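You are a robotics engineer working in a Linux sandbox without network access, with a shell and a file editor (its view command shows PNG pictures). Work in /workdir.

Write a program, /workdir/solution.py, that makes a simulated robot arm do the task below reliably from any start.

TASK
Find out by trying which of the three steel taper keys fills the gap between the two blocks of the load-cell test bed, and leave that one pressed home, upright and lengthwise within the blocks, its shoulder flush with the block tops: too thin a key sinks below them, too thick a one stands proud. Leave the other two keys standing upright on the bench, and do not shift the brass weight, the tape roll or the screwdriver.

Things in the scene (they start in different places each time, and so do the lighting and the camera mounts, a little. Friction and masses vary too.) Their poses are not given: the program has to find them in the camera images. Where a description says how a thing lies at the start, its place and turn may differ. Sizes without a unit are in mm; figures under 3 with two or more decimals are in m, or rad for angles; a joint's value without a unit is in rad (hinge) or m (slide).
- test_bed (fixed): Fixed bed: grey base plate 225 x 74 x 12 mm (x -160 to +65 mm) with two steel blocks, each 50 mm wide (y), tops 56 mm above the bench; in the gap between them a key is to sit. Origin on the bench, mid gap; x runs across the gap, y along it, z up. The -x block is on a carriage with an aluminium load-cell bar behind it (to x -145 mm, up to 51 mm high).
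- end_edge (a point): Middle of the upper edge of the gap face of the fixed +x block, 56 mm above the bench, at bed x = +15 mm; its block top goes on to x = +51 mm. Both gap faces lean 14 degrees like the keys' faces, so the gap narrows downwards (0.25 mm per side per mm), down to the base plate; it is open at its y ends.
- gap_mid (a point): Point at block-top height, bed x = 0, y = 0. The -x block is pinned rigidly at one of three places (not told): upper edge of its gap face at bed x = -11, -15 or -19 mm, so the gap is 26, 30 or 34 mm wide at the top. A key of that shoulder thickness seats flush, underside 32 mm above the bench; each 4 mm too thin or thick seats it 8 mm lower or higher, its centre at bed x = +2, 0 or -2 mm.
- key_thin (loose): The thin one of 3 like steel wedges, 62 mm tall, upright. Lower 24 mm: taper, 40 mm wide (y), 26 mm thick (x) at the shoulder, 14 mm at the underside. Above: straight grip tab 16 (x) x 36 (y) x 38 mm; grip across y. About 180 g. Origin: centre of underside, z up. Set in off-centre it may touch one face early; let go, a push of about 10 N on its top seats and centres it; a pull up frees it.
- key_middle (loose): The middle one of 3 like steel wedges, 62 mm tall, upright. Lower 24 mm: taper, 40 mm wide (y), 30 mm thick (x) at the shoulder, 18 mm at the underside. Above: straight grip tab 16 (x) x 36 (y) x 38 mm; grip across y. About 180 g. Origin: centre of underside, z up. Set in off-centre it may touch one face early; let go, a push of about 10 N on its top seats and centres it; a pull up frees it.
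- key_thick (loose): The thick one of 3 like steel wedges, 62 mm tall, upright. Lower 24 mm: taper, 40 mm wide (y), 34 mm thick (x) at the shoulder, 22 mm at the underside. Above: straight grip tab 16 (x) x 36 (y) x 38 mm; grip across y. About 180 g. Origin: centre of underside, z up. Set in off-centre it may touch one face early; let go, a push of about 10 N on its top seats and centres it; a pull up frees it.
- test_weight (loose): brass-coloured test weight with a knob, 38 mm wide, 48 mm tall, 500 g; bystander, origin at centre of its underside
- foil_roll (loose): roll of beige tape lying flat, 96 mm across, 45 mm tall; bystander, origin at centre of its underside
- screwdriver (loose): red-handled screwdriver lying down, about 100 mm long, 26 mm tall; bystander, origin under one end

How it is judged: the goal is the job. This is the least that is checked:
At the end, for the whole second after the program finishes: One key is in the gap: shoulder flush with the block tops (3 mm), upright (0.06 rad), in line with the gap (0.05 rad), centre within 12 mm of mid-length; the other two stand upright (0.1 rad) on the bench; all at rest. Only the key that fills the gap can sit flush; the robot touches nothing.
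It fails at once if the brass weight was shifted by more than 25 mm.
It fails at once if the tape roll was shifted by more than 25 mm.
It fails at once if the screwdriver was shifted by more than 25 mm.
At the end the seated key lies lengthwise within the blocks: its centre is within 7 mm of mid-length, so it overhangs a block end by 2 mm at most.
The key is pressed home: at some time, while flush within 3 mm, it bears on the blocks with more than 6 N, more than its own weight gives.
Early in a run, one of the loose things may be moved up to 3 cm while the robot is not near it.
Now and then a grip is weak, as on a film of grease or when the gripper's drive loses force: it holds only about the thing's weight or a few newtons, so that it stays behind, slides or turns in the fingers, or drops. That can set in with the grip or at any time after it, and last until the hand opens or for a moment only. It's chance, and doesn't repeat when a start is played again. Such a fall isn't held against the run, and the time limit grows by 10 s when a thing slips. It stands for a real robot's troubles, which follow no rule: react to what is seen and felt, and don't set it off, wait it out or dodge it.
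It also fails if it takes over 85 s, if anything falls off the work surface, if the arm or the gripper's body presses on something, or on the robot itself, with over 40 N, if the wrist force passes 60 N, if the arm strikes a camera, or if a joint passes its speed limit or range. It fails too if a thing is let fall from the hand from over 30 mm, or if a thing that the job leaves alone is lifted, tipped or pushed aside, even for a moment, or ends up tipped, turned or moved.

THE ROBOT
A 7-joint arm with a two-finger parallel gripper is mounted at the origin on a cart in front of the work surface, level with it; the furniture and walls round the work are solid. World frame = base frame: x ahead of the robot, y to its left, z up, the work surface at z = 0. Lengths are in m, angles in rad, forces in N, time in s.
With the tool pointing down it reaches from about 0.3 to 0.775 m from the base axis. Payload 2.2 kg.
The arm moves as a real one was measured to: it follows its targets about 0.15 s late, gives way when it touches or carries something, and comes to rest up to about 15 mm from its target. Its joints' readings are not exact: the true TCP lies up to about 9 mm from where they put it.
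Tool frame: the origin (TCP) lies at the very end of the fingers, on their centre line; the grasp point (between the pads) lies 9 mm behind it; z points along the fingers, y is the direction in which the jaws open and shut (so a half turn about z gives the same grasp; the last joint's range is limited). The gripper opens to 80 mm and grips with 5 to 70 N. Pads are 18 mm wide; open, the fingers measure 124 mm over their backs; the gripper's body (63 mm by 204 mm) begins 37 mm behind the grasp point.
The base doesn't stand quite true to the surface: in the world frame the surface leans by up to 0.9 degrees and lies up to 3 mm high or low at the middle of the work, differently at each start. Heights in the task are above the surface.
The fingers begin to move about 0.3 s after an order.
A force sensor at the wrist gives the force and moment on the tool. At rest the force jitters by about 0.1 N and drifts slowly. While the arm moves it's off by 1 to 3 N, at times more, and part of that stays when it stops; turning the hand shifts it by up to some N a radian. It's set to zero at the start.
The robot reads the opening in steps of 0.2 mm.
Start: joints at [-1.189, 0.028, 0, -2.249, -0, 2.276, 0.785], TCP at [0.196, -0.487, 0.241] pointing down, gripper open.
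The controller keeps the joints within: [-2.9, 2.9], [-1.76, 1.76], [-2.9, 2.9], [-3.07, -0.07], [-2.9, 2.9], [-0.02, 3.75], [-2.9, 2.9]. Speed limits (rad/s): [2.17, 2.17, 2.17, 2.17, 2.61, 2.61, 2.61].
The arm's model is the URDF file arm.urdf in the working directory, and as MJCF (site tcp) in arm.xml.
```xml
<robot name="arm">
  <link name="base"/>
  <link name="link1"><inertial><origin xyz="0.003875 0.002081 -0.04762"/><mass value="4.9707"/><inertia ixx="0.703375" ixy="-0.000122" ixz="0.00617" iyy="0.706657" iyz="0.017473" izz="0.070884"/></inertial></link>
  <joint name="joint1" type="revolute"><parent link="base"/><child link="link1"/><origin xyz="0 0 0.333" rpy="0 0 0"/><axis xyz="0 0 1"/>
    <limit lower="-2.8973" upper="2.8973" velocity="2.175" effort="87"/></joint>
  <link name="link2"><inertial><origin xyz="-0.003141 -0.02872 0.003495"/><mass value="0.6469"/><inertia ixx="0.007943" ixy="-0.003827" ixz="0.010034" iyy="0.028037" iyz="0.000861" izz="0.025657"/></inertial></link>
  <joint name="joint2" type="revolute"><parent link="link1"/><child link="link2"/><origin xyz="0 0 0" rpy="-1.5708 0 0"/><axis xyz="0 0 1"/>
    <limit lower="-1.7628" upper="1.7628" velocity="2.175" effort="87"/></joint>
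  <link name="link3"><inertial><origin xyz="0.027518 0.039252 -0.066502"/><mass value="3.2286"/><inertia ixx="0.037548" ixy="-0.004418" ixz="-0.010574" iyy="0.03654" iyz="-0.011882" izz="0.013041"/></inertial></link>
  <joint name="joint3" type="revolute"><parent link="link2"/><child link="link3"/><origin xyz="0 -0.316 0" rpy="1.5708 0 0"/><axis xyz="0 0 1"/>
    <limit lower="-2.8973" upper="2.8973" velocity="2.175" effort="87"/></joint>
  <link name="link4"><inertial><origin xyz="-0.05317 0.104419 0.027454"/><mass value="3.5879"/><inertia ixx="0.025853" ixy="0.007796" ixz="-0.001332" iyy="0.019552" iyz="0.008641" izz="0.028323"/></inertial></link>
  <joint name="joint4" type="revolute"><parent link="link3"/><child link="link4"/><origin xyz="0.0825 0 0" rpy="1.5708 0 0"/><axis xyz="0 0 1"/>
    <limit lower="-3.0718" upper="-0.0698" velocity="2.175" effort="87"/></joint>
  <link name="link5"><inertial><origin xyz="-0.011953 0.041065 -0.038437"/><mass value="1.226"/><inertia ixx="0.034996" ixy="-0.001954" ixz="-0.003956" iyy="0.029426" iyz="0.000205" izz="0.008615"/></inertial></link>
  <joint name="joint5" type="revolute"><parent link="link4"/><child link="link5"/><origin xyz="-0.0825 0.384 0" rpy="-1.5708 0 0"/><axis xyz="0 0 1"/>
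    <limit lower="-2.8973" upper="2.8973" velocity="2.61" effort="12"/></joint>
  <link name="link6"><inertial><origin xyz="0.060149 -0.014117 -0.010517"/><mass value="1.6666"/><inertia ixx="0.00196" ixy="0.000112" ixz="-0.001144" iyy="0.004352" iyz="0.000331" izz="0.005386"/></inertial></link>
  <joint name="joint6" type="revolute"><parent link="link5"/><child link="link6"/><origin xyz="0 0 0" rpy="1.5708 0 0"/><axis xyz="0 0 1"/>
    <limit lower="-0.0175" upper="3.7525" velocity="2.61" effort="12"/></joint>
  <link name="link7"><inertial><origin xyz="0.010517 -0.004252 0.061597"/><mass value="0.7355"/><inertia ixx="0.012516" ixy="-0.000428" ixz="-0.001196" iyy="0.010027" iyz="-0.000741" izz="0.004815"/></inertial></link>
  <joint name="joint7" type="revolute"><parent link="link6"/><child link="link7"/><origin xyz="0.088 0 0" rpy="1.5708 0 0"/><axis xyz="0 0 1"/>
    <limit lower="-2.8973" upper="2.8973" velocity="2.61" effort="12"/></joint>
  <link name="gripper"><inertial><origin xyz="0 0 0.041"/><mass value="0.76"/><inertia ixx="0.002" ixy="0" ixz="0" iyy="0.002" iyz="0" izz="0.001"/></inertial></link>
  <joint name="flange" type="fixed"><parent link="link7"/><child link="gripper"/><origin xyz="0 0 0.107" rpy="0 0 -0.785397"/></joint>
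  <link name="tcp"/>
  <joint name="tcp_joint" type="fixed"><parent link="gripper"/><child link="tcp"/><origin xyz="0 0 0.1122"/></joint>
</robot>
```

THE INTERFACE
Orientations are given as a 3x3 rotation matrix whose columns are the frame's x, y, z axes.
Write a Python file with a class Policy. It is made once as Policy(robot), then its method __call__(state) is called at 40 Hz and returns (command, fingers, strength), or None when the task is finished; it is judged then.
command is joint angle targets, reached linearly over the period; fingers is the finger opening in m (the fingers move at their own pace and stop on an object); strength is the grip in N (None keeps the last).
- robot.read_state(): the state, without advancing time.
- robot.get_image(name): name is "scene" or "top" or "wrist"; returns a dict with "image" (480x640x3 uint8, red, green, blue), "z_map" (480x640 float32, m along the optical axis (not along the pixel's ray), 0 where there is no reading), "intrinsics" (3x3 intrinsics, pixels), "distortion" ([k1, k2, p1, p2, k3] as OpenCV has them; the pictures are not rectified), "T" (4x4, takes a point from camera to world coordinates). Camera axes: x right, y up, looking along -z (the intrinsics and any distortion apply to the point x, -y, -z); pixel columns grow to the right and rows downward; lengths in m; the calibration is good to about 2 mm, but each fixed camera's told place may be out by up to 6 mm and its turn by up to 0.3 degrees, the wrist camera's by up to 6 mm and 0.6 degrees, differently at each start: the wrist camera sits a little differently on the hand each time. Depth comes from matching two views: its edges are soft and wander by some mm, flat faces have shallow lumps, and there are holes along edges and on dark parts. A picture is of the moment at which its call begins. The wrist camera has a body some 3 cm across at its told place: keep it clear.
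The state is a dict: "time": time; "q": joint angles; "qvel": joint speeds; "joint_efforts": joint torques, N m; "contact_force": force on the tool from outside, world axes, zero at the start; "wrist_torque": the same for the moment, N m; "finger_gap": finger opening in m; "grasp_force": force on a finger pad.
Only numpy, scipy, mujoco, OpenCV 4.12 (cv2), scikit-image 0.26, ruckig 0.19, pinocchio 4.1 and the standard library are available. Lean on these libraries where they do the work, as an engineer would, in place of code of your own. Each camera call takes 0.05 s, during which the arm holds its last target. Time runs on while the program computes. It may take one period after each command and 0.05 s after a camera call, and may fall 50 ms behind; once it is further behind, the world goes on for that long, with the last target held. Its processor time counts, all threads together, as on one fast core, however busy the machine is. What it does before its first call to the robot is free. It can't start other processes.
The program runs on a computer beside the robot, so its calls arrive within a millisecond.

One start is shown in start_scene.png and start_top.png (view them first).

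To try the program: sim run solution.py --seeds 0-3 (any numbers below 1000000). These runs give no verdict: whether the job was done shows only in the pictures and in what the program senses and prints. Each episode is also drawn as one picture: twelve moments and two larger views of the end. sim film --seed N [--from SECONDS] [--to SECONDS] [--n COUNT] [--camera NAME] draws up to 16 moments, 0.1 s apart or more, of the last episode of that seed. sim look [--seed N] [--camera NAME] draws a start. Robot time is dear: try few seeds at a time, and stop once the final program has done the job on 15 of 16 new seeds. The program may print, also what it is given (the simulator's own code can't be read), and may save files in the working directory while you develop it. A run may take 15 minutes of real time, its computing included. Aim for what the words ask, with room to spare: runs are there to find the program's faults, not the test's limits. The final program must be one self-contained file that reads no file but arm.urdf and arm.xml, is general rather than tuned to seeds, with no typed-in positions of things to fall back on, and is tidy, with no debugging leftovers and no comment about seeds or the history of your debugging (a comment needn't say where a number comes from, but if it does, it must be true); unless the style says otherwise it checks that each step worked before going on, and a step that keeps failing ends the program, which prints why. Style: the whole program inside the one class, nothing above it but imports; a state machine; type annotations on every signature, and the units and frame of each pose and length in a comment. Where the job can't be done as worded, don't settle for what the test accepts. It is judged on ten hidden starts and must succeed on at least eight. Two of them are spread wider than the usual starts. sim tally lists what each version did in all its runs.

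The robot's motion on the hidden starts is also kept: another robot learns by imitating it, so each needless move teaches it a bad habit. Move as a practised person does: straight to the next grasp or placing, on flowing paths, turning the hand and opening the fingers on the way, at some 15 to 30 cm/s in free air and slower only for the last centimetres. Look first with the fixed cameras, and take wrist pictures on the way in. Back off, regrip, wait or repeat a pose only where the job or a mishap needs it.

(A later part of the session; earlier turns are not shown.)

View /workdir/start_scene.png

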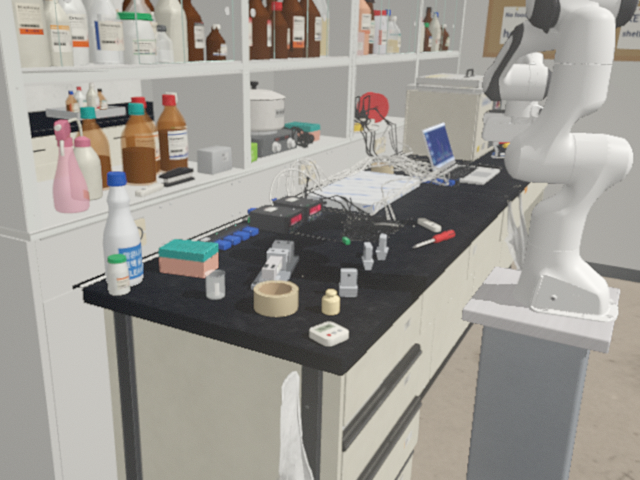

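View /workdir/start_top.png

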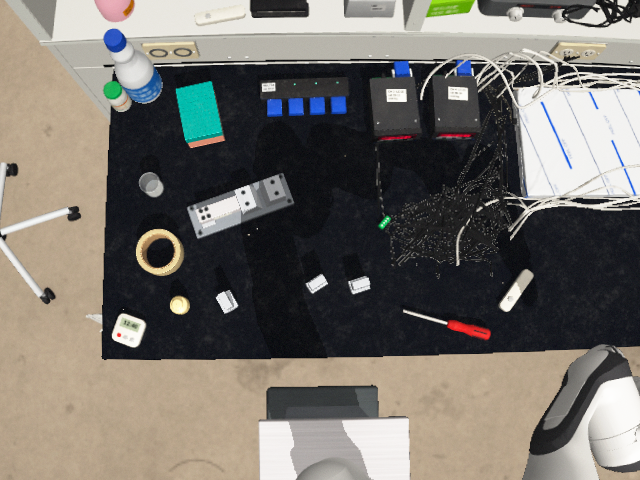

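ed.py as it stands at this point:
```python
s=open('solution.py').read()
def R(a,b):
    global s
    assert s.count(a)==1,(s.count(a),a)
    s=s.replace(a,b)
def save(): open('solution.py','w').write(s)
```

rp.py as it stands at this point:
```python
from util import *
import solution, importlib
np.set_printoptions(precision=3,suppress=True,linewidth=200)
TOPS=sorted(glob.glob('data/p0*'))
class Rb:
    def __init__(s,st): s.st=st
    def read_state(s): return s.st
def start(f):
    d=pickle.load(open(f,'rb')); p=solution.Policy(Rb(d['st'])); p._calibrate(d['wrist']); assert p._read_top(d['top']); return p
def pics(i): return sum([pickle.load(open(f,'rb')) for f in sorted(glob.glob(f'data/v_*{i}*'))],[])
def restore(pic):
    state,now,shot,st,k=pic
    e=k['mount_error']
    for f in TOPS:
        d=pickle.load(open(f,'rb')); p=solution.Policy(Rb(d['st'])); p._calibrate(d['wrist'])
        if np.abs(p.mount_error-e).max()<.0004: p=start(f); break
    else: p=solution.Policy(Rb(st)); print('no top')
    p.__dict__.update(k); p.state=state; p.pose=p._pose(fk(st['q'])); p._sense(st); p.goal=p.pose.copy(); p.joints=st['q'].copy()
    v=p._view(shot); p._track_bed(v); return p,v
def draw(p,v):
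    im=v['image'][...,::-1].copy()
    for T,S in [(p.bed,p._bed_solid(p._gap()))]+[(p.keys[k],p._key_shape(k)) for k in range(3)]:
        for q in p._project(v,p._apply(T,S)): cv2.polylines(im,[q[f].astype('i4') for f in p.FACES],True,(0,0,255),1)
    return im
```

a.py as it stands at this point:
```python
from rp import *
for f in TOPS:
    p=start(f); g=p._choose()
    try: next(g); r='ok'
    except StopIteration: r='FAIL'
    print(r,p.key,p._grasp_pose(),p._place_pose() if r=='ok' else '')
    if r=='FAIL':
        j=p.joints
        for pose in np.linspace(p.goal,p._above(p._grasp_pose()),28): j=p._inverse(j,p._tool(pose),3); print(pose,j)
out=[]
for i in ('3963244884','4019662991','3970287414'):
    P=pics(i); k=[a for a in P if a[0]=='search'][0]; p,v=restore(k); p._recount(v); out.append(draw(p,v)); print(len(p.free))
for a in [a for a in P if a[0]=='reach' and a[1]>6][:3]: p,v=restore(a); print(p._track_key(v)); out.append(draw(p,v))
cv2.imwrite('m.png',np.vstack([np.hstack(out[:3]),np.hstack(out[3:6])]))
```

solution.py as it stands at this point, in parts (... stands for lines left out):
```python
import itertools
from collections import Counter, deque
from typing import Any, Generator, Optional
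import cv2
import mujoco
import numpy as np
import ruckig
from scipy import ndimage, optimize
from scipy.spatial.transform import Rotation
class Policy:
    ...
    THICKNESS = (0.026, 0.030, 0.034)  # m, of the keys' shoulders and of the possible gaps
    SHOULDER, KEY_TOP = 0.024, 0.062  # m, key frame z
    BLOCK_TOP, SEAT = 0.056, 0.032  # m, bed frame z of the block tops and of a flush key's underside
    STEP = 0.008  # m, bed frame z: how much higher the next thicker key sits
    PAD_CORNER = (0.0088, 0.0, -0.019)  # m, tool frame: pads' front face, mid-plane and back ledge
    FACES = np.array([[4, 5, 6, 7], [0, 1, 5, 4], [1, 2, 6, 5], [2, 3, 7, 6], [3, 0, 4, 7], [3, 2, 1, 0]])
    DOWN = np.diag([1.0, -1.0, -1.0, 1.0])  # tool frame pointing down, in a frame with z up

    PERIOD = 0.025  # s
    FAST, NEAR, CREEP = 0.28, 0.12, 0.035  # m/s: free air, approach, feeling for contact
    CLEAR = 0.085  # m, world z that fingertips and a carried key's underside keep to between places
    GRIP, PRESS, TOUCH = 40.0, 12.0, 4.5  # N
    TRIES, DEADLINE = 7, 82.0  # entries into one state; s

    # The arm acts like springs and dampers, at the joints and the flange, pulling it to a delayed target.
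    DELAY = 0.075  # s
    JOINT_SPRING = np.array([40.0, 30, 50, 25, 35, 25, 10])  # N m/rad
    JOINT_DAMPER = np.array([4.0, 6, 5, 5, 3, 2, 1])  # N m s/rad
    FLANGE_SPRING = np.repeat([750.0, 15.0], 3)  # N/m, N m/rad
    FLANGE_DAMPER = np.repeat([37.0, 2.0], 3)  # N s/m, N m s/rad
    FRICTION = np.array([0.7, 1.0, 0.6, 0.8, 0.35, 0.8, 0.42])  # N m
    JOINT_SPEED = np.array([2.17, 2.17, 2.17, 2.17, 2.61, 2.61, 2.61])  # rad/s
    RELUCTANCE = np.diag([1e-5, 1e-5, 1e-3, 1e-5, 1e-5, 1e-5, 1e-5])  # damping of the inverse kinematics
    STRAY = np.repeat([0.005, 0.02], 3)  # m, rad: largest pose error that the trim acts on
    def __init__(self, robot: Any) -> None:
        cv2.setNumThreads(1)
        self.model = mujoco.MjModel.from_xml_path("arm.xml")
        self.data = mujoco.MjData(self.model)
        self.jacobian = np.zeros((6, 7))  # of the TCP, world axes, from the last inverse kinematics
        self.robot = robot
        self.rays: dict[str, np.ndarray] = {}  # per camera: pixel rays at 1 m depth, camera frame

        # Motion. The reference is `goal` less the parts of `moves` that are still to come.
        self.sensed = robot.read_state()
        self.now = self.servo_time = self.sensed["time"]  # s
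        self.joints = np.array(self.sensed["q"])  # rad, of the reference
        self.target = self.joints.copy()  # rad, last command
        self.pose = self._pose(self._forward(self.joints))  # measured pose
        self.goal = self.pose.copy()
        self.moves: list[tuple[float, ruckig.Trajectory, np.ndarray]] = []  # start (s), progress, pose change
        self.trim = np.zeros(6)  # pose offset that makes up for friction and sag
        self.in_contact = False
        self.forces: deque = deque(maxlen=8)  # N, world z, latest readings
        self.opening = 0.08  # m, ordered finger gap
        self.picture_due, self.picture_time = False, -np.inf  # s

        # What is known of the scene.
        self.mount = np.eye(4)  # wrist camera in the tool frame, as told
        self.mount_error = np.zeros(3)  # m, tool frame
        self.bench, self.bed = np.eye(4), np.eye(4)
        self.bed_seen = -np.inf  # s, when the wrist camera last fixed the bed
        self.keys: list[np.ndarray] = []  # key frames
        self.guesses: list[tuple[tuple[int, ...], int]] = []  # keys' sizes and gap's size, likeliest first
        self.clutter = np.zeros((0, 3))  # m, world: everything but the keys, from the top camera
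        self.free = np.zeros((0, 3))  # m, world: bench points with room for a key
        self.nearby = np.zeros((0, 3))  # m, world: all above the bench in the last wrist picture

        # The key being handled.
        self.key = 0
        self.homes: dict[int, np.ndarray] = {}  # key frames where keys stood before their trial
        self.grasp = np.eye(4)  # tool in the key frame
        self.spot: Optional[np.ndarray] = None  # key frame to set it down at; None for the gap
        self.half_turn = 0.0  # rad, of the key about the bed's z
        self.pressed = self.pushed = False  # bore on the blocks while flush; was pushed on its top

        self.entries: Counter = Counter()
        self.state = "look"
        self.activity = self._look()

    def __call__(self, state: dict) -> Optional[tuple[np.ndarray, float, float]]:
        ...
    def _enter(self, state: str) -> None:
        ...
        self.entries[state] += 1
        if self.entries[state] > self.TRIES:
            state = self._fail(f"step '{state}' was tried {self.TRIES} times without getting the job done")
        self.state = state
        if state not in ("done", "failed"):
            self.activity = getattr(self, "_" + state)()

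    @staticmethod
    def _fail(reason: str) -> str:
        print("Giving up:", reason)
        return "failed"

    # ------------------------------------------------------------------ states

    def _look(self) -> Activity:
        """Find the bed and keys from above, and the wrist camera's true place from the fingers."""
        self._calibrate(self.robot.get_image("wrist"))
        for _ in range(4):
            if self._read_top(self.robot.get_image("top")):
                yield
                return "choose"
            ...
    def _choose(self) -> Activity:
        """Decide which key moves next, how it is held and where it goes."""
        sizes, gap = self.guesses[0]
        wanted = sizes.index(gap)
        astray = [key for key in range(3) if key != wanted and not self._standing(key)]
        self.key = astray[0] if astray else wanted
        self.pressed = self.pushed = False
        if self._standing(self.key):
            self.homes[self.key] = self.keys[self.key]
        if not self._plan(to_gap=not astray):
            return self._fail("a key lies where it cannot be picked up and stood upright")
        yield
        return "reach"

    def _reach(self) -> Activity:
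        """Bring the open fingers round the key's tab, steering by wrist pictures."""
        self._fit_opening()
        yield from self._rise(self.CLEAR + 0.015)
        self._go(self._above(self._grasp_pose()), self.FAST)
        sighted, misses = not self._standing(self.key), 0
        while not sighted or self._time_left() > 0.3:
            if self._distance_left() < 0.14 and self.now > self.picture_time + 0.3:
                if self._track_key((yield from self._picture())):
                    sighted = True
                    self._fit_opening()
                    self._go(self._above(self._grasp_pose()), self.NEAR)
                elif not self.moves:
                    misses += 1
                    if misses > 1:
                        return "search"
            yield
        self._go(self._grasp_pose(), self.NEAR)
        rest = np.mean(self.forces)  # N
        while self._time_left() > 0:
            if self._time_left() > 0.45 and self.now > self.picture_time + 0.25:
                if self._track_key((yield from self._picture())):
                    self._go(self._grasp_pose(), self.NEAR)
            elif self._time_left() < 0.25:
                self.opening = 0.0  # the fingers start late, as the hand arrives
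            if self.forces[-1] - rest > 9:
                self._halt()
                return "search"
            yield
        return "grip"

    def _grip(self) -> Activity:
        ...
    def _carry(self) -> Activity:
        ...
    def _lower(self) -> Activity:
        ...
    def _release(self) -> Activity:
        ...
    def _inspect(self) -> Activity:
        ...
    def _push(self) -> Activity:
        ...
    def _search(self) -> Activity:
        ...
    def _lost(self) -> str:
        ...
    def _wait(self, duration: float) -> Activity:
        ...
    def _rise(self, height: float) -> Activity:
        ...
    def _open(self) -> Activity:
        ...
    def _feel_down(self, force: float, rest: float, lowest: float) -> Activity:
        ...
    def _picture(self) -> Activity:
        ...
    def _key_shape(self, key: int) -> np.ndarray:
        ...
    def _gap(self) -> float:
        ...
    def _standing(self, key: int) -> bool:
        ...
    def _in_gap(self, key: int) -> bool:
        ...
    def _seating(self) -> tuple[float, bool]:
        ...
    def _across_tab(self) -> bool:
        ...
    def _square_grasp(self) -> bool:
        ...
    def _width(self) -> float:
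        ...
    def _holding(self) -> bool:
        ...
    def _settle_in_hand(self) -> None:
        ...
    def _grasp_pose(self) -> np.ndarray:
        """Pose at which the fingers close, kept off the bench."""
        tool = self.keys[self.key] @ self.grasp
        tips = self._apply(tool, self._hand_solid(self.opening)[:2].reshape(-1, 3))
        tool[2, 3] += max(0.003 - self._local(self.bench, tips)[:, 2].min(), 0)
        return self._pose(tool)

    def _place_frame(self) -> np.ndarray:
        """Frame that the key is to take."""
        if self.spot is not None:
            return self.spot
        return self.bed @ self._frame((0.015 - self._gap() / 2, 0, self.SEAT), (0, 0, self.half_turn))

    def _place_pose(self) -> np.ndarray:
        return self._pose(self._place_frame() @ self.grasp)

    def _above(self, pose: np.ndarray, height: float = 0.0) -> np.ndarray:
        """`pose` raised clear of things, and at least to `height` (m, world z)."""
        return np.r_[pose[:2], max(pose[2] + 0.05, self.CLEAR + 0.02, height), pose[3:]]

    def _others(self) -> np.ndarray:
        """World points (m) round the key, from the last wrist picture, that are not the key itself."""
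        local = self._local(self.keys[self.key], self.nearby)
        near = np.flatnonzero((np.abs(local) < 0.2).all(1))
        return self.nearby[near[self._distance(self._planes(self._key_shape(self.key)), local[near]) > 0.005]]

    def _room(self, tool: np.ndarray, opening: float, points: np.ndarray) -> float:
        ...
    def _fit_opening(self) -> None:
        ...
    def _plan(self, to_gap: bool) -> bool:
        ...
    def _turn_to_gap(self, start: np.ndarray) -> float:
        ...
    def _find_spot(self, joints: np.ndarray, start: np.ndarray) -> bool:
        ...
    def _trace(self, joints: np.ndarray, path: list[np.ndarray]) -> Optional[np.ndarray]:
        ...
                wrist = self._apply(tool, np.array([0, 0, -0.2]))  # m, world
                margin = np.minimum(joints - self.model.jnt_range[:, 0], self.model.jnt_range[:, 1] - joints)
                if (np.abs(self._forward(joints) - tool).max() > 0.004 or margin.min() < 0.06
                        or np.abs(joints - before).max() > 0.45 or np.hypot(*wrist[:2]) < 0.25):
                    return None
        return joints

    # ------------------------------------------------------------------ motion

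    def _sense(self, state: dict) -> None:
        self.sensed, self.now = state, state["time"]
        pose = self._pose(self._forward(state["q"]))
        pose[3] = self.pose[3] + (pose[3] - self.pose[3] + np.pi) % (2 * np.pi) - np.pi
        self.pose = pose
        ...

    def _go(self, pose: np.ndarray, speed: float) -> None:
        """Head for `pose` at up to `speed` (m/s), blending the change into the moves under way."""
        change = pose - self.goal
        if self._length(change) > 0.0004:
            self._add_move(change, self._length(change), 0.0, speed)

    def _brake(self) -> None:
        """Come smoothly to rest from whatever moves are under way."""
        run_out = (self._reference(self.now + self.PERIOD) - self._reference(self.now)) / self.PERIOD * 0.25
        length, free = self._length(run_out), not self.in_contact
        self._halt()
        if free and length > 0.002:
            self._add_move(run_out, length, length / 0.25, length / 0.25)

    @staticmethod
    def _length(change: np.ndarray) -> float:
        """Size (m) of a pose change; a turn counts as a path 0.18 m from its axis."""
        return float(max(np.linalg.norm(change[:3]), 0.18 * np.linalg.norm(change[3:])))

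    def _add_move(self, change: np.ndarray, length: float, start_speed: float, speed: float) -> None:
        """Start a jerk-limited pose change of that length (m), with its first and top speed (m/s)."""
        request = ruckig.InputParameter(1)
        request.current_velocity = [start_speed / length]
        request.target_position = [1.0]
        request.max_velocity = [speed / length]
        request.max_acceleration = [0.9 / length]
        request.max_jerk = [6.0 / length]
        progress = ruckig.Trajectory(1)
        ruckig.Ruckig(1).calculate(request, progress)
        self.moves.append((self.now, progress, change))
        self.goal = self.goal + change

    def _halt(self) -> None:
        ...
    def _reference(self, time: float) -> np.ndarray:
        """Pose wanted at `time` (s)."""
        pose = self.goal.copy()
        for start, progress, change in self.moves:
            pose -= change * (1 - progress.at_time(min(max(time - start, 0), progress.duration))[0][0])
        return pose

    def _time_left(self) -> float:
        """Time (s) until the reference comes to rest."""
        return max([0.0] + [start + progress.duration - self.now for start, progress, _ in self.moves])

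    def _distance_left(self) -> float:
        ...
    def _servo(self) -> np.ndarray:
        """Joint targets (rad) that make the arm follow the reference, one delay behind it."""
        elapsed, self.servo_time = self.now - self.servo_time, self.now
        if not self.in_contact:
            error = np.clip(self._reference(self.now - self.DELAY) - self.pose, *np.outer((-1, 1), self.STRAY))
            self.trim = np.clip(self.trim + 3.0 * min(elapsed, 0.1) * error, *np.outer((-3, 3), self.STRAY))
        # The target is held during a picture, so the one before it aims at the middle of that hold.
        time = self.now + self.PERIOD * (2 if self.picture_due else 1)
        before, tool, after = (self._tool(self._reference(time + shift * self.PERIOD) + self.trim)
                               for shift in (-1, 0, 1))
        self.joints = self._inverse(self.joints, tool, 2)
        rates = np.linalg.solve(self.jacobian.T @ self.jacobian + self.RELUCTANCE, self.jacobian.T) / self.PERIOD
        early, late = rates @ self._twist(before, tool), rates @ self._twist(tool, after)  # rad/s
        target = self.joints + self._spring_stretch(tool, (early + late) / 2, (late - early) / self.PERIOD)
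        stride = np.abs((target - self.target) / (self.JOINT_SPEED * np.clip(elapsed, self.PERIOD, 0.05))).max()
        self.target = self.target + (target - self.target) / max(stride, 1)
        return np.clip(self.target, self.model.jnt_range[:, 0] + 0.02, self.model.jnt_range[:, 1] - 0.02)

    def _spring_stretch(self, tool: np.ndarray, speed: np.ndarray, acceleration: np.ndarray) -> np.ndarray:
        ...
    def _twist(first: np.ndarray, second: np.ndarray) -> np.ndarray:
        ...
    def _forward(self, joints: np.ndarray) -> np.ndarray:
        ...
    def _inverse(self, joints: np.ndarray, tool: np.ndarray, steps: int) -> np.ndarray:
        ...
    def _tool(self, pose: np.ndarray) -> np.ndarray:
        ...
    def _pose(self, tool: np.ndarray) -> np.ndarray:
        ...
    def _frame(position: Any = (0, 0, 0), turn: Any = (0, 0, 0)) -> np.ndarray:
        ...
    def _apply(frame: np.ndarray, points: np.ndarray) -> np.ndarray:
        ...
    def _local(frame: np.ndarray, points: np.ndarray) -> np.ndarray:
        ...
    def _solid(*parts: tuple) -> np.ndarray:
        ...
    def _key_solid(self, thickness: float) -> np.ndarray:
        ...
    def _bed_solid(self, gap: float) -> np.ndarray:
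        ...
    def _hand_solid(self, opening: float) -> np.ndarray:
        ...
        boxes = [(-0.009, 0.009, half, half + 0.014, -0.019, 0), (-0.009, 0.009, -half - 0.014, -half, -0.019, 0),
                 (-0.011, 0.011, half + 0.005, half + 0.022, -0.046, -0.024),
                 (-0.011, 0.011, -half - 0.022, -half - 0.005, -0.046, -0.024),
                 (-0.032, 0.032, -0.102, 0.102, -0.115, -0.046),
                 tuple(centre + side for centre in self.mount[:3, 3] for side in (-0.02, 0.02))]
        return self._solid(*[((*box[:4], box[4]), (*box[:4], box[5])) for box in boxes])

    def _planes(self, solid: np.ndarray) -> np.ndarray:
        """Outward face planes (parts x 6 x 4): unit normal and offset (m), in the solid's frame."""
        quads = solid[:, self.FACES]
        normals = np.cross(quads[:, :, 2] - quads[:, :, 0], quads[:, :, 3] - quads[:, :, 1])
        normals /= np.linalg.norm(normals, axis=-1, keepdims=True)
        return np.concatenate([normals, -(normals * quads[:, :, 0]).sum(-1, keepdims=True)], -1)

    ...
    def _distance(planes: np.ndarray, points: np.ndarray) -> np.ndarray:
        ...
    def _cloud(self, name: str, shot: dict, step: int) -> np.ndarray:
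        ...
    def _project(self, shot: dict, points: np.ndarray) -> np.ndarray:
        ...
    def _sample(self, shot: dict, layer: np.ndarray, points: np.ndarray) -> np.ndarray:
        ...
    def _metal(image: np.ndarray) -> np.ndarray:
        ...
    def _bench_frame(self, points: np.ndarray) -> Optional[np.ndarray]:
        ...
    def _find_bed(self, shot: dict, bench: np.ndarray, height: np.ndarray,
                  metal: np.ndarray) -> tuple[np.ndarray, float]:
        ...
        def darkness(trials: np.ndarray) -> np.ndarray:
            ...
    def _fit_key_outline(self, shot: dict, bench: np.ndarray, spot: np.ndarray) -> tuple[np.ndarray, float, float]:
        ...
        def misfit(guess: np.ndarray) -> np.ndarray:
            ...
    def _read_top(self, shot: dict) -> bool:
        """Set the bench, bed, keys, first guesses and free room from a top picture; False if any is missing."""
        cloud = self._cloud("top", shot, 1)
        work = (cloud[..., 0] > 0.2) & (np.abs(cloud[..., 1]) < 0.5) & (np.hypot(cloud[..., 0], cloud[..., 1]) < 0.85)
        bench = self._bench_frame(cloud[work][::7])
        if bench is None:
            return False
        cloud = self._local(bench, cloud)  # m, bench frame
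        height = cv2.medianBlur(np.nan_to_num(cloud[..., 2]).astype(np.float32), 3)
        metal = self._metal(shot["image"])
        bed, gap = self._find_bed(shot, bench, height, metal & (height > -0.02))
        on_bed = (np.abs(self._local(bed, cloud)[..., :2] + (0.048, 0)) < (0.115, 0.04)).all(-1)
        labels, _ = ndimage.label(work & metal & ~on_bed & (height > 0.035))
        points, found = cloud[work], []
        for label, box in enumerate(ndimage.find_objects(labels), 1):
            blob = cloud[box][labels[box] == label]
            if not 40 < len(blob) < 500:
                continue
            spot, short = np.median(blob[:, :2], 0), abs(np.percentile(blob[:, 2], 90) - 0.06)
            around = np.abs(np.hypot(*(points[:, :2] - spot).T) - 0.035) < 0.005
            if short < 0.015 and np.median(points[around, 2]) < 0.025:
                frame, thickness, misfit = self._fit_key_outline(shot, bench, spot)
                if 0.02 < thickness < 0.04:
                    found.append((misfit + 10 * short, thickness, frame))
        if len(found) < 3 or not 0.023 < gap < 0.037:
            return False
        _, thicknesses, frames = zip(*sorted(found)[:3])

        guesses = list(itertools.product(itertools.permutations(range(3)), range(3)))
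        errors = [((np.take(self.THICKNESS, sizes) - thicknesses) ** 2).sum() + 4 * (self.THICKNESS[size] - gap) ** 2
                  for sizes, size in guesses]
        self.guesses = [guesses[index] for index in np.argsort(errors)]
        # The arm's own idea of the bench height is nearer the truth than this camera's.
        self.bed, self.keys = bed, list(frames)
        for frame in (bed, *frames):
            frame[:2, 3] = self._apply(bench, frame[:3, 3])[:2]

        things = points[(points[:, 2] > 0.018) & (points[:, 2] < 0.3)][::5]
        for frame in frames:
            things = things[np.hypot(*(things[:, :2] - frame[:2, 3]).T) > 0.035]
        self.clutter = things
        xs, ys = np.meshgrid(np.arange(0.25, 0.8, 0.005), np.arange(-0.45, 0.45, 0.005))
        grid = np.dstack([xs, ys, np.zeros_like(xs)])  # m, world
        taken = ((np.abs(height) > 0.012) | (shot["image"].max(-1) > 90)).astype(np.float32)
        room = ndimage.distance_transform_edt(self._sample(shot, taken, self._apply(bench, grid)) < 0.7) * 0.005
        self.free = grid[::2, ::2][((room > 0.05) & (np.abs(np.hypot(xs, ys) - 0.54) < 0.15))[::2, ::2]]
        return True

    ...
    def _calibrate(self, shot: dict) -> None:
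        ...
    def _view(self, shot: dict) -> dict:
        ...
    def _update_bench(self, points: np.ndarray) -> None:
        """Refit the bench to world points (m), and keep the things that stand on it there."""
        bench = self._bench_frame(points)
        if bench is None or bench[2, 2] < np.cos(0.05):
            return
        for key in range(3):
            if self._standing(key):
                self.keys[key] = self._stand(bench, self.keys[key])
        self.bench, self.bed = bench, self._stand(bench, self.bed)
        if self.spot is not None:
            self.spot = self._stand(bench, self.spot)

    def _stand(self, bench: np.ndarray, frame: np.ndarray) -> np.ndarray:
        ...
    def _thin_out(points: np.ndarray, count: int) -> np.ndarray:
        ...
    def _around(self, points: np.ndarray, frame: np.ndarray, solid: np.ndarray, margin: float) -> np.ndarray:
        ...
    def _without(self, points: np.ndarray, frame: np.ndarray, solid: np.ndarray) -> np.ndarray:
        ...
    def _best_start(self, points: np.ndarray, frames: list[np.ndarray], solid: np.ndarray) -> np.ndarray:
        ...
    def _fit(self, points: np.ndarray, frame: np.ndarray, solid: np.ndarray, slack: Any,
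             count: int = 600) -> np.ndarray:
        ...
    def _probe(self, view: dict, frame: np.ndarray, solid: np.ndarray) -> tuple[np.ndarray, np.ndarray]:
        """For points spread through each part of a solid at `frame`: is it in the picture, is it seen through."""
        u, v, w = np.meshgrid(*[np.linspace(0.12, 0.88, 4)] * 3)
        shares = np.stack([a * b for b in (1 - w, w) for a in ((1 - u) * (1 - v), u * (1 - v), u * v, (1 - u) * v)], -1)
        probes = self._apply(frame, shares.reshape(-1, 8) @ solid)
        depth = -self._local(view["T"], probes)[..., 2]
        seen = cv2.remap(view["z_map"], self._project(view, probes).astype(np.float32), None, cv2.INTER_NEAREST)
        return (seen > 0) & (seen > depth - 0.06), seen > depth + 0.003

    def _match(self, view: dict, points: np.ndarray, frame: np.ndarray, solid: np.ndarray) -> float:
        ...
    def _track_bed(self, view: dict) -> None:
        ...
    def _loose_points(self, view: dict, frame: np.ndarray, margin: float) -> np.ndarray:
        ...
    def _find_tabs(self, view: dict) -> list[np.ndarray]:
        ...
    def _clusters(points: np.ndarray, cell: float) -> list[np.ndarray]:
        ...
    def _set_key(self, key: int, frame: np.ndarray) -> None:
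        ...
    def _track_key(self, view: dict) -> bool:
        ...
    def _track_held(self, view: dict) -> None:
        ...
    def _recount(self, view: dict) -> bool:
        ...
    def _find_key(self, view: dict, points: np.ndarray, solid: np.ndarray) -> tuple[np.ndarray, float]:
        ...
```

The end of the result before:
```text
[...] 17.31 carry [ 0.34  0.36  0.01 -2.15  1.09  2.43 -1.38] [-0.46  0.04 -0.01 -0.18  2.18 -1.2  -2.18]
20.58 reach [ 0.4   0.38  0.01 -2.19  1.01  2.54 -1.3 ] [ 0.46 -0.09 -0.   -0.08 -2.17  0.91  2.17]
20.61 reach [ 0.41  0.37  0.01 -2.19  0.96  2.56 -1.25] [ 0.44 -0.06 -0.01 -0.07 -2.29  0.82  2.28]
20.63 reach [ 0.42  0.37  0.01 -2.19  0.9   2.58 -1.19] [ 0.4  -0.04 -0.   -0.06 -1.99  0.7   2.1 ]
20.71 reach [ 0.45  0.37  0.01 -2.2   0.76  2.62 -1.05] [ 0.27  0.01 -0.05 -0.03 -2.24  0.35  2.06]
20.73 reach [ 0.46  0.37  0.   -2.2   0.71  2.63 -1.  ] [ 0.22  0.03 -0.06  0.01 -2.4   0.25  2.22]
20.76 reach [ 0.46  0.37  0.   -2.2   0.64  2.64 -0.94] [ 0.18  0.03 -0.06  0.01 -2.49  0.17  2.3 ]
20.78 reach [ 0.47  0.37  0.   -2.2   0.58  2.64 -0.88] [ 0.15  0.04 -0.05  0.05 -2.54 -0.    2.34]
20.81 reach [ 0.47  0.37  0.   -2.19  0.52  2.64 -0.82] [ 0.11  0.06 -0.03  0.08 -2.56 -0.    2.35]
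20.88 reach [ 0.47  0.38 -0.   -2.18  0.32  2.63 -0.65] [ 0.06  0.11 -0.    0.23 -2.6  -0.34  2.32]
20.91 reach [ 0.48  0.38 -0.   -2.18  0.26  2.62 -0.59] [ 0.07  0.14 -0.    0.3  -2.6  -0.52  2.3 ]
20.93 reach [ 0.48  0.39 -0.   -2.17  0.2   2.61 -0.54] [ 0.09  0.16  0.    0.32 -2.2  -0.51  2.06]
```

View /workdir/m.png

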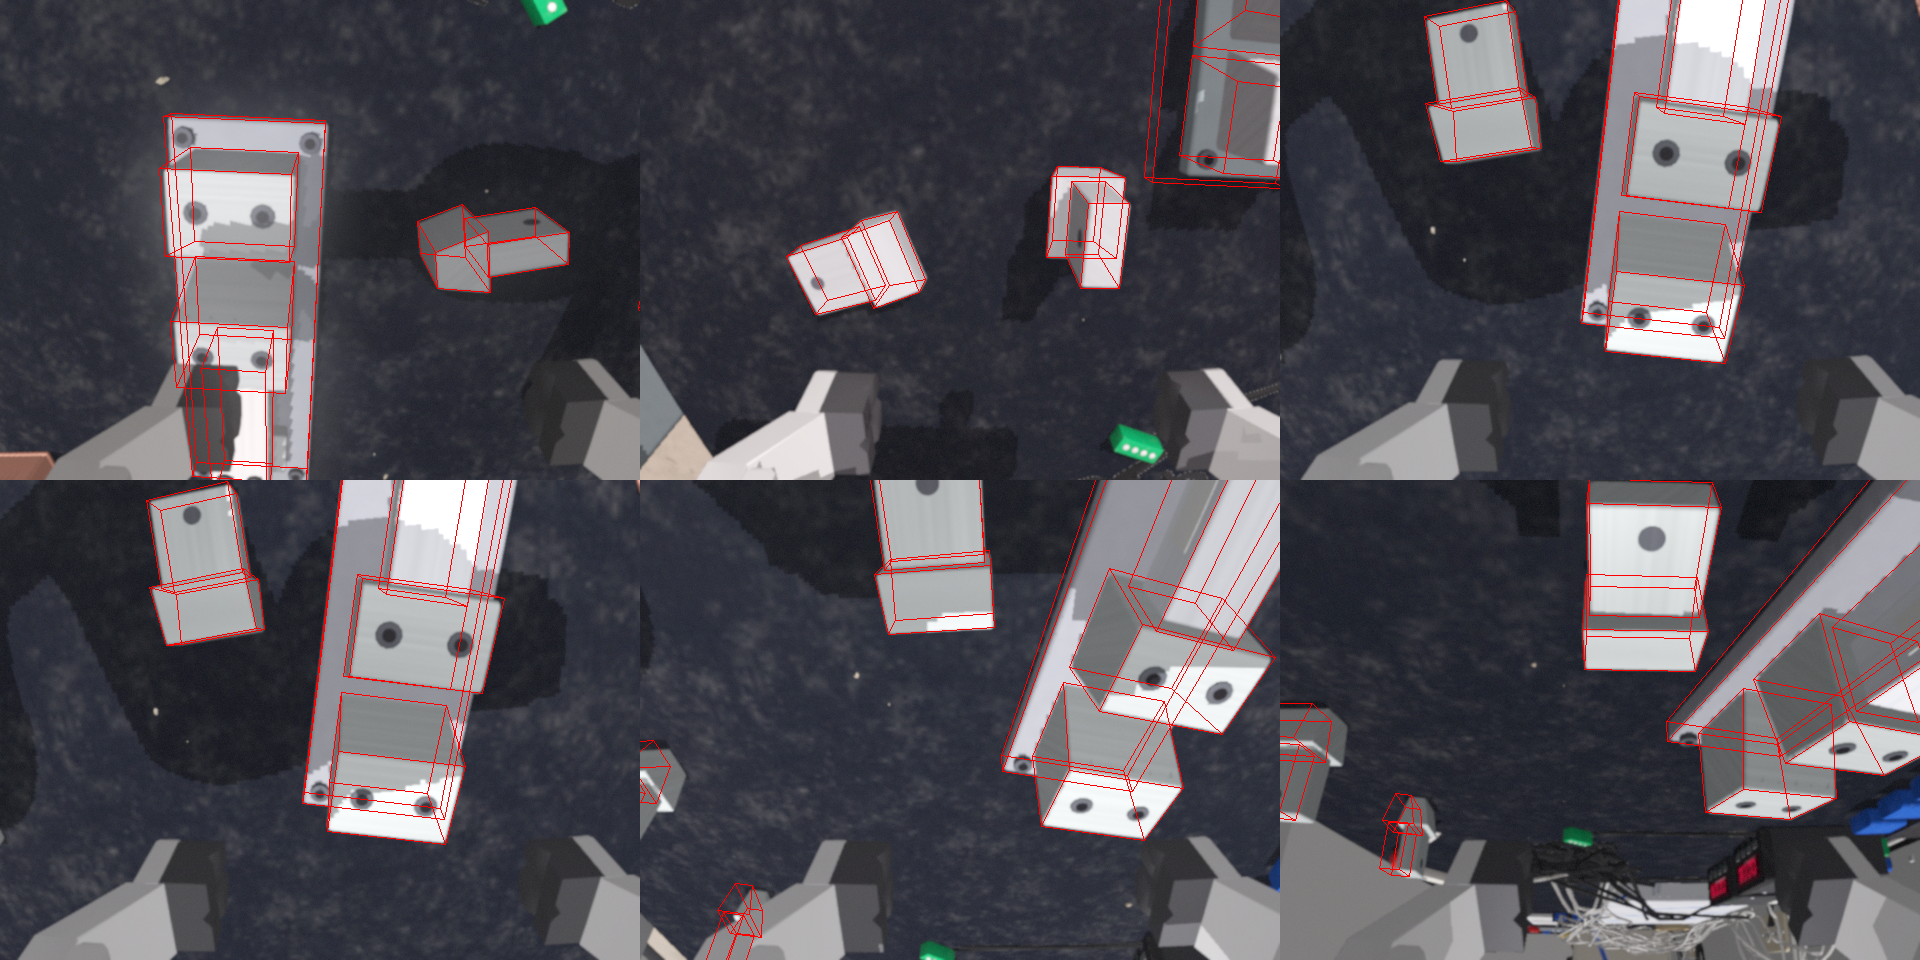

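```bash
cd /workdir; python - <<'E'
import ed
from ed import R,save
def between(a,b,new):
    i=ed.s.index(a); j=ed.s.index(b,i); ed.s=ed.s[:i]+new+ed.s[j:]
between('    def _others(self)','    # ------------------------------------------------------------------ motion','''    def _obstacles(self) -> np.ndarray:
        """World points (m) of the bed, the other keys and all else that the last wrist picture showed."""
        known = [self._apply(self.bed, self._spread(self._bed_solid(self._gap()), 14, 0.0, [1.0]))]
        known += [self._apply(self.keys[key], self._spread(self._key_shape(key), 5, 0.0, [1.0]))
                  for key in range(3) if key != self.key]
        distance = self._distance(self._planes(self._key_shape(self.key)),
                                  self._local(self.keys[self.key], self.nearby))
        return np.vstack([self.nearby[distance > 0.006], *[points.reshape(-1, 3) for points in known]])

    def _room(self, tool: np.ndarray, opening: float, points: np.ndarray) -> float:
        """Least distance (m) from the hand, at frame `tool` and that finger gap (m), to world points (m)."""
        hand = self._hand_solid(opening)
        points = self._local(tool, self._around(points, tool, hand, 0.02))
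        return float(self._distance(self._planes(hand), points).min(initial=0.02))

    def _has_room(self, tool: np.ndarray, opening: float, obstacles: np.ndarray) -> bool:
        """Whether the hand fits; held aslant, its body comes low and must clear the clutter as well."""
        if tool[2, 2] < -np.cos(0.25):
            return self._room(tool, opening, obstacles) > 0.001
        return self._room(tool, opening, obstacles) > 0.007 and self._room(tool, opening, self.clutter) > 0.015

    def _fit_opening(self) -> None:
        """Order the widest useful finger gap that keeps the fingers' backs off the neighbours."""
        tool, obstacles = self._tool(self._grasp_pose()), self._obstacles()
        obstacles = obstacles[np.abs(self._local(tool, obstacles)[:, 1]) > self._width() / 2 + 0.012]
        for spare in (0.022, 0.018, 0.014, 0.010):  # m
            self.opening = self._width() + spare
            if self._room(tool, self.opening, obstacles) > spare / 3:
                break

    @classmethod
    def _grasp_frame(cls, quarter: int, lean: float) -> np.ndarray:
        """Tool in the key frame: turned by quarters about the key's axis, and leaning (rad) from that axis."""
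        centre = 0.051 if lean == 0 else 0.046  # m, key frame z of the grasp point
        return (cls._frame((0, 0, centre), (0, 0, quarter * np.pi / 2)) @ cls._frame(turn=(0, lean, 0))
                @ cls.DOWN @ cls._frame((0, 0, 0.009)))

    def _plan(self, to_gap: bool) -> bool:
        """Choose the grasp and the place for the key.

        A fallen key is taken aslant and stood up by leaning the hand the other way. Where there
        is no room for that, it is taken from above and first laid on open bench.
        """
        frame, obstacles, standing = self.keys[self.key], self._obstacles(), self._standing(self.key)
        options = []
        leans = [0.0] if frame[2, 2] > np.cos(0.15) else np.arange(-11, 12) * 0.19  # rad
        for quarter, lean in itertools.product((0, 2) if standing else range(4), leans):
            self.grasp = self._grasp_frame(quarter, lean)
            tool = frame @ self.grasp
            tilt = np.arccos(min(-tool[2, 2], 1))
            if tilt > 0.95 or abs(tool[2, 1]) > 0.6:
                continue
            pose = self._grasp_pose()
            if standing or self._has_room(self._tool(pose), self._width() + 0.010, obstacles):
                cost = (tilt ** 2 + min(abs(lean), self.MOST_LEAN) ** 2 + 2 * (abs(lean) > self.MOST_LEAN)
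                        + 4 * tool[2, 1] ** 2 + 0.5 * (quarter % 2) + 0.3 * (lean != 0)
                        + 0.03 * abs(pose[3] - self.goal[3]))
                if to_gap and self._square_grasp():
                    cost += 0.05 * self._turn_to_gap(pose)
                options.append((cost, len(options), self.grasp, pose))
        for _, _, self.grasp, pose in sorted(options):
            joints = self._trace(self.joints, [self.goal, self._above(pose), pose])
            if joints is None:
                continue
            if to_gap and self._square_grasp():
                self._turn_to_gap(pose)
                return True
            if self._find_spot(joints[-1], pose, obstacles):
                return True
        return False

    def _turn_to_gap(self, start: np.ndarray) -> float:
        """Make the gap the key's place, the way round that is nearer from pose `start`; returns the turn (rad)."""
        self.spot, turns = None, []
        for self.half_turn in (0.0, np.pi):
            pose = self._place_pose()
            last_joint = np.arctan2(pose[1], pose[0]) + np.pi / 4 - pose[3]
            turns.append(abs(pose[3] - start[3]) + 10 * (abs(last_joint) > 2.65))
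        self.half_turn = np.pi * np.argmin(turns)
        return min(turns)

    def _find_spot(self, joints: np.ndarray, start: np.ndarray, obstacles: np.ndarray) -> bool:
        """Choose a free, reachable bench spot for the key held at pose `start` with `joints` (rad)."""
        keys = np.array([self._apply(self.keys[key], np.array([0, 0, 0.03])) for key in range(3) if key != self.key])
        places = self.free[np.linalg.norm(self.free[:, None, :2] - keys[:, :2], axis=2).min(1) > 0.08]
        places = places[np.argsort(np.linalg.norm(places - start[:3], axis=1))][::5]
        resting, next_grasp = np.eye(4), self.grasp  # key frame on the bench at yaw 0; tool in the key frame
        quarter = 0 if self._across_tab() else 1
        upright = -self.grasp[2, 2] > np.cos(self.MOST_LEAN + 0.01)
        if upright:
            turns = [turn - self._pose(self.grasp)[3] for turn in (0, np.pi, 0.5, -0.5, 2.6, -2.6)]
        else:
            # Lay it along the arm's plane, the face that is up staying up, where it can be taken aslant.
            side = np.sign(self.keys[self.key][2, quarter])
            resting = self._frame(turn=(side * 1.62, 0, 0) if quarter else (0, -side * 1.75, 0))
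            resting[:3, 3] = -self._apply(resting, np.array([0, 0, 0.03]))
            resting[2, 3] -= self._apply(resting, self._key_shape(self.key))[..., 2].min()
            next_grasp = self._grasp_frame(quarter, side * 0.95)
            turns = [turn - np.arctan2(resting[1, 2], resting[0, 2]) for turn in (0, np.pi)]
        spots = [self._frame(place, (0, 0, np.arctan2(place[1], place[0]) + turn)) @ resting
                 for place in places for turn in turns]
        home = self.homes.get(self.key)
        if home is not None and self._square_grasp():
            if np.linalg.norm(keys[:, :2] - home[:2, 3], axis=1).min() > 0.055:
                spots = [home, home @ self._frame(turn=(0, 0, np.pi))] + spots
        poses = [self._pose(self.bench @ spot @ self.grasp) for spot in spots]
        traced = 0
        for index in np.argsort([self._length(pose - start) + 0.1 * abs(pose[3] - start[3]) for pose in poses]):
            self.spot, pose = spots[index], poses[index]
            if self._has_room(self.bench @ self.spot @ next_grasp, 0.058, obstacles):
                if self._trace(joints, [start, self._above(start, 0.14), self._above(pose, 0.14), pose]) is not None:
                    return True
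                traced += 1
                if traced > 25:
                    break
        return False

    @staticmethod
    def _bow(first: np.ndarray, last: np.ndarray) -> np.ndarray:
        """Pose offset at the middle of a move that keeps it from cutting in too near the arm's base."""
        middle = (first[:2] + last[:2]) / 2
        wanted = min(0.38, (np.hypot(*first[:2]) + np.hypot(*last[:2])) / 2)  # m, from the base axis
        return np.r_[middle * max(wanted / np.hypot(*middle) - 1, 0), np.zeros(4)]

    def _trace(self, joints: np.ndarray, path: list[np.ndarray]) -> Optional[np.ndarray]:
        """Joints (rad) at even steps along a path of poses, or None if the arm cannot follow it."""
        trace = [self._inverse(joints, self._tool(path[0]), 6)]
        for first, last in zip(path, path[1:]):
            bow = self._bow(first, last)
            for share in np.linspace(0, 1, int(self._length(last - first) / 0.03) + 2)[1:]:
                tool = self._tool(first + share * (last - first) + 4 * share * (1 - share) * bow)
                joints = self._inverse(trace[-1], tool, 3)
                wrist = self._apply(tool, np.array([0, 0, -0.2]))  # m, world
                margin = np.minimum(joints - self.model.jnt_range[:, 0], self.model.jnt_range[:, 1] - joints)
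                if (np.abs(self._forward(joints) - tool).max() > 0.004 or margin.min() < 0.06
                        or np.abs(joints - trace[-1]).max() > 0.5 or np.hypot(*wrist[:2]) < 0.25):
                    return None
                trace.append(joints)
        return np.array(trace)

''')
between('        change = pose - self.goal\n','    def _brake','''        change = pose - self.goal
        length = self._length(change)
        if np.abs(change[3:]).max() > 0.3:
            trace = self._trace(self.joints, [self.goal, pose])
            if trace is not None:
                slowest = (np.abs(np.diff(trace, axis=0)) / self.JOINT_SPEED).max() * (len(trace) - 1)  # s
                speed = min(speed, 0.65 * length / slowest)
        if length > 0.0004:
            self._add_move(change, length, 0.0, speed)

''')
R("self.moves.append((self.now, progress, change))","self.moves.append((self.now, progress, change, self._bow(self.goal, self.goal + change)))")
R('''        for start, progress, change in self.moves:
            pose -= change * (1 - progress.at_time(min(max(time - start, 0), progress.duration))[0][0])
''','''        for start, progress, change, bow in self.moves:
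            share = progress.at_time(min(max(time - start, 0), progress.duration))[0][0]
            pose += (1 - share) * (4 * share * bow - change)
''')
R("for start, progress, _ in self.moves]","for start, progress, *_ in self.moves]")
R("self.moves: list[tuple[float, ruckig.Trajectory, np.ndarray]] = []  # start (s), progress, pose change","self.moves: list[tuple] = []  # start (s), progress from 0 to 1, pose change, bow")
R("/ max(stride, 1)","/ max(stride / 0.85, 1)")
R("            return self.spot\n","            return self.bench @ self.spot\n")
R('''        if self.spot is not None:
            self.spot = self._stand(bench, self.spot)
''','')
R("self.homes[self.key] = self.keys[self.key]","self.homes[self.key] = self._stand(np.eye(4), self.keys[self.key])")
R("# key frames where keys stood before their trial","# bench frame: where keys stood before their trial")
R("# key frame to set it down at; None for the gap","# bench frame: where to set it down; None for the gap")
R("    GRIP, PRESS,","    MOST_LEAN = 1.15  # rad, of the hand when it sets a key down upright\n    GRIP, PRESS,")
R('''        u, v, w = np.meshgrid(*[np.linspace(0.12, 0.88, 4)] * 3)
        shares = np.stack([a * b for b in (1 - w, w) for a in ((1 - u) * (1 - v), u * (1 - v), u * v, (1 - u) * v)], -1)
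        probes = self._apply(frame, shares.reshape(-1, 8) @ solid)
''','''        probes = self._apply(frame, self._spread(solid, 4, 0.12, [0.12, 0.37, 0.63, 0.88]))
''')
R('''    def _planes(self''','''    @staticmethod
    def _spread(solid: np.ndarray, count: int, inset: float, levels: list[float]) -> np.ndarray:
        """A grid of points (parts x n x 3, m) in each part of a solid; `inset` and `levels` are shares of its size."""
        u, v, w = np.meshgrid(*[np.linspace(inset, 1 - inset, count)] * 2, levels)
        shares = [a * b for b in (1 - w, w) for a in ((1 - u) * (1 - v), u * (1 - v), u * v, (1 - u) * v)]
        return np.stack(shares, -1).reshape(-1, 8) @ solid

    def _planes(self''')
R("things = points[(points[:, 2] > 0.018) & (points[:, 2] < 0.3)][::5]","things = cloud[work & ~on_bed & (cloud[..., 2] > 0.018) & (cloud[..., 2] < 0.3)][::5]")
R("# m, world: everything but the keys, from the top camera","# m, world: all but the bed and keys, from the top camera")
R("self._go(self._grasp_pose(), self.NEAR)\n        rest","self._go(self._grasp_pose(), self.NEAR if self._square_grasp() else self.NEAR / 2)\n        rest")
R("tips = self._apply(tool, self._hand_solid(self.opening)[:2].reshape(-1, 3))","tips = self._apply(tool, self._hand_solid(self._width() + 0.02)[:2].reshape(-1, 3))")
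R('"a key lies where it cannot be picked up and stood upright"','"there is no way for the hand to pick up a key and bring it to its place"')
save()
E
cat > a.py <<'E'
from rp import *
import time
def plan(p):
    t=time.time(); g=p._choose()
    try: next(g); r='ok'
    except StopIteration: r='FAIL'
    print(r,p.key,p._grasp_pose(),p._place_pose() if r=='ok' else '', round(time.time()-t,2)); return r=='ok'
for f in TOPS: plan(start(f))
for i in ('3963244884','4019662991','3970287414'):
    P=pics(i); k=[a for a in P if a[0]=='search'][0]; p,v=restore(k); p._recount(v); print(i)
    while plan(p) and p.spot is not None:
        pl=p._place_pose(); p.joints=p._trace(p.joints,[p.goal,p._above(p._grasp_pose()),p._above(pl)])[-1]; p.goal=p._above(pl); p.keys[p.key]=p._place_frame(); p.nearby=p.nearby[:0]
print('random')
rng=np.random.default_rng(0); res=[]
import io,contextlib
for f in TOPS:
  p0=start(f)
  for n in range(6):
    import copy; p=copy.copy(p0); p.keys=list(p.keys); p.homes={}; w=p.guesses[0][0].index(p.guesses[0][1]); p.key=w
    while True:
        u=rng.random(); c=p0.keys[w][:3,3]*u+(1-u)*p.bed[:3,3]+np.r_[rng.normal(0,.03,2),0]
        T=p._frame(c,(0,0,rng.uniform(0,7)))@p._frame(turn=[(0,1.75,0),(1.62,0,0)][rng.random()<.3]); T[2,3]-=p._apply(T,p._key_shape(w))[...,2].min(); p.keys[w]=T
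        if p._distance(p._planes(p._key_shape(w)),p._local(T,np.vstack([p._obstacles(),p.clutter]))).min()>.004: break
    g=np.r_[c[:2],.14,rng.uniform(-1.5,1.5),0,0]; p.joints=p._trace(p.joints,[p.goal,g])[-1]; p.goal=g; steps=0; t=time.time(); o=io.StringIO()
    with contextlib.redirect_stdout(o):
      while (ok:=plan(p)) and p.spot is not None and steps<4:
        steps+=1; pl=p._place_pose(); gp=p._grasp_pose(); p.joints=p._trace(p.joints,[p.goal,p._above(gp),p._above(gp,.14),p._above(pl,.14),p._above(pl)])[-1]; p.goal=p._above(pl); p.keys[w]=p._place_frame()
    res.append((steps if ok else -1-steps,round(time.time()-t,1)))
    if not ok or steps>2: print(o.getvalue(), p._local(p.bed,T[:3,3]))
print(res)
E
OMP_NUM_THREADS=1 python a.py
```

```text
< truncated: earlier output is in /tmp/bash_jobs.1000/84b31a7e1f4f/stdout >
.011  0.283  0.09  -0.022] 0.03
ok 2 [ 0.394  0.115  0.011  0.283  0.09  -0.022] [ 0.394  0.115  0.011  0.283  0.09  -0.022] 0.03
ok 2 [ 0.394  0.115  0.011  0.283  0.09  -0.022] [ 0.394  0.115  0.011  0.283  0.09  -0.022] 0.03
ok 2 [ 0.394  0.115  0.011  0.283  0.09  -0.022] [ 0.394  0.115  0.011  0.283  0.09  -0.022] 0.03
ok 2 [ 0.394  0.115  0.011  0.283  0.09  -0.022] [ 0.394  0.115  0.011  0.283  0.09  -0.022] 0.03
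ok 2 [ 0.394  0.115  0.011  0.283  0.09  -0.022] [ 0.394  0.115  0.011  0.283  0.09  -0.022] 0.03
ok 2 [ 0.394  0.115  0.011  0.283  0.09  -0.022] [ 0.394  0.115  0.011  0.283  0.09  -0.022] 0.03
ok 2 [ 0.394  0.115  0.011  0.283  0.09  -0.022] [ 0.394  0.115  0.011  0.283  0.09  -0.022] 0.03
ok 2 [ 0.394  0.115  0.011  0.283  0.09  -0.022] [ 0.394  0.115  0.011  0.283  0.09  -0.022] 0.03
ok 2 [ 0.394  0.115  0.011  0.283  0.09  -0.022] [ 0.394  0.115  0.011  0.283  0.09  -0.022] 0.03
ok 2 [ 0.394  0.115  0.011  0.283  0.09  -0.022] [ 0.394  0.115  0.011  0.283  0.09  -0.022] 0.03
ok 2 [ 0.394  0.115  0.011  0.283  0.09  -0.022] [ 0.394  0.115  0.011  0.283  0.09  -0.022] 0.03
ok 2 [ 0.394  0.115  0.011  0.283  0.09  -0.022] [ 0.394  0.115  0.011  0.283  0.09  -0.022] 0.03
ok 2 [ 0.394  0.115  0.011  0.283  0.09  -0.022] [ 0.394  0.115  0.011  0.283  0.09  -0.022] 0.03
ok 2 [ 0.394  0.115  0.011  0.283  0.09  -0.022] [ 0.394  0.115  0.011  0.283  0.09  -0.022] 0.03
ok 2 [ 0.394  0.115  0.011  0.283  0.09  -0.022] [ 0.394  0.115  0.011  0.283  0.09  -0.022] 0.03
ok 2 [ 0.394  0.115  0.011  0.283  0.09  -0.022] [ 0.394  0.115  0.011  0.283  0.09  -0.022] 0.03
ok 2 [ 0.394  0.115  0.011  0.283  0.09  -0.022] [ 0.394  0.115  0.011  0.283  0.09  -0.022] 0.03
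ok 2 [ 0.394  0.115  0.011  0.283  0.09  -0.022] [ 0.394  0.115  0.011  0.283  0.09  -0.022] 0.03
ok 2 [ 0.394  0.115  0.011  0.283  0.09  -0.022] [ 0.394  0.115  0.011  0.283  0.09  -0.022] 0.03
ok 2 [ 0.394  0.115  0.011  0.283  0.09  -0.022] [ 0.394  0.115  0.011  0.283  0.09  -0.022] 0.03
ok 2 [ 0.394  0.115  0.011  0.283  0.09  -0.022] [ 0.394  0.115  0.011  0.283  0.09  -0.022] 0.03
ok 2 [ 0.394  0.115  0.011  0.283  0.09  -0.022] [ 0.394  0.115  0.011  0.283  0.09  -0.022] 0.03
ok 2 [ 0.394  0.115  0.011  0.283  0.09  -0.022] [ 0.394  0.115  0.011  0.283  0.09  -0.022] 0.03
ok 2 [ 0.394  0.115  0.011  0.283  0.09  -0.022] [ 0.394  0.115  0.011  0.283  0.09  -0.022] 0.03
ok 2 [ 0.394  0.115  0.011  0.283  0.09  -0.022] [ 0.394  0.115  0.011  0.283  0.09  -0.022] 0.03
ok 2 [ 0.394  0.115  0.011  0.283  0.09  -0.022] [ 0.394  0.115  0.011  0.283  0.09  -0.022] 0.03
ok 2 [ 0.394  0.115  0.011  0.283  0.09  -0.022] [ 0.394  0.115  0.011  0.283  0.09  -0.022] 0.03
ok 2 [ 0.394  0.115  0.011  0.283  0.09  -0.022] [ 0.394  0.115  0.011  0.283  0.09  -0.022] 0.03
ok 2 [ 0.394  0.115  0.011  0.283  0.09  -0.022] [ 0.394  0.115  0.011  0.283  0.09  -0.022] 0.03
ok 2 [ 0.394  0.115  0.011  0.283  0.09  -0.022] [ 0.394  0.115  0.011  0.283  0.09  -0.022] 0.03
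ok 2 [ 0.394  0.115  0.011  0.283  0.09  -0.022] [ 0.394  0.115  0.011  0.283  0.09  -0.022] 0.03
ok 2 [ 0.394  0.115  0.011  0.283  0.09  -0.022] [ 0.394  0.115  0.011  0.283  0.09  -0.022] 0.03
ok 2 [ 0.394  0.115  0.011  0.283  0.09  -0.022] [ 0.394  0.115  0.011  0.283  0.09  -0.022] 0.03
ok 2 [ 0.394  0.115  0.011  0.283  0.09  -0.022] [ 0.394  0.115  0.011  0.283  0.09  -0.022] 0.03
ok 2 [ 0.394  0.115  0.011  0.283  0.09  -0.022] [ 0.394  0.115  0.011  0.283  0.09  -0.022] 0.03
ok 2 [ 0.394  0.115  0.011  0.283  0.09  -0.022] [ 0.394  0.115  0.011  0.283  0.09  -0.022] 0.03
ok 2 [ 0.394  0.115  0.011  0.283  0.09  -0.022] [ 0.394  0.115  0.011  0.283  0.09  -0.022] 0.03
ok 2 [ 0.394  0.115  0.011  0.283  0.09  -0.022] [ 0.394  0.115  0.011  0.283  0.09  -0.022] 0.03
ok 2 [ 0.394  0.115  0.011  0.283  0.09  -0.022] [ 0.394  0.115  0.011  0.283  0.09  -0.022] 0.03
ok 2 [ 0.394  0.115  0.011  0.283  0.09  -0.022] [ 0.394  0.115  0.011  0.283  0.09  -0.022] 0.03
ok 2 [ 0.394  0.115  0.011  0.283  0.09  -0.022]
Still running in the background as job /tmp/bash_jobs.1000/84b31a7e1f4f (pid 1810).
```

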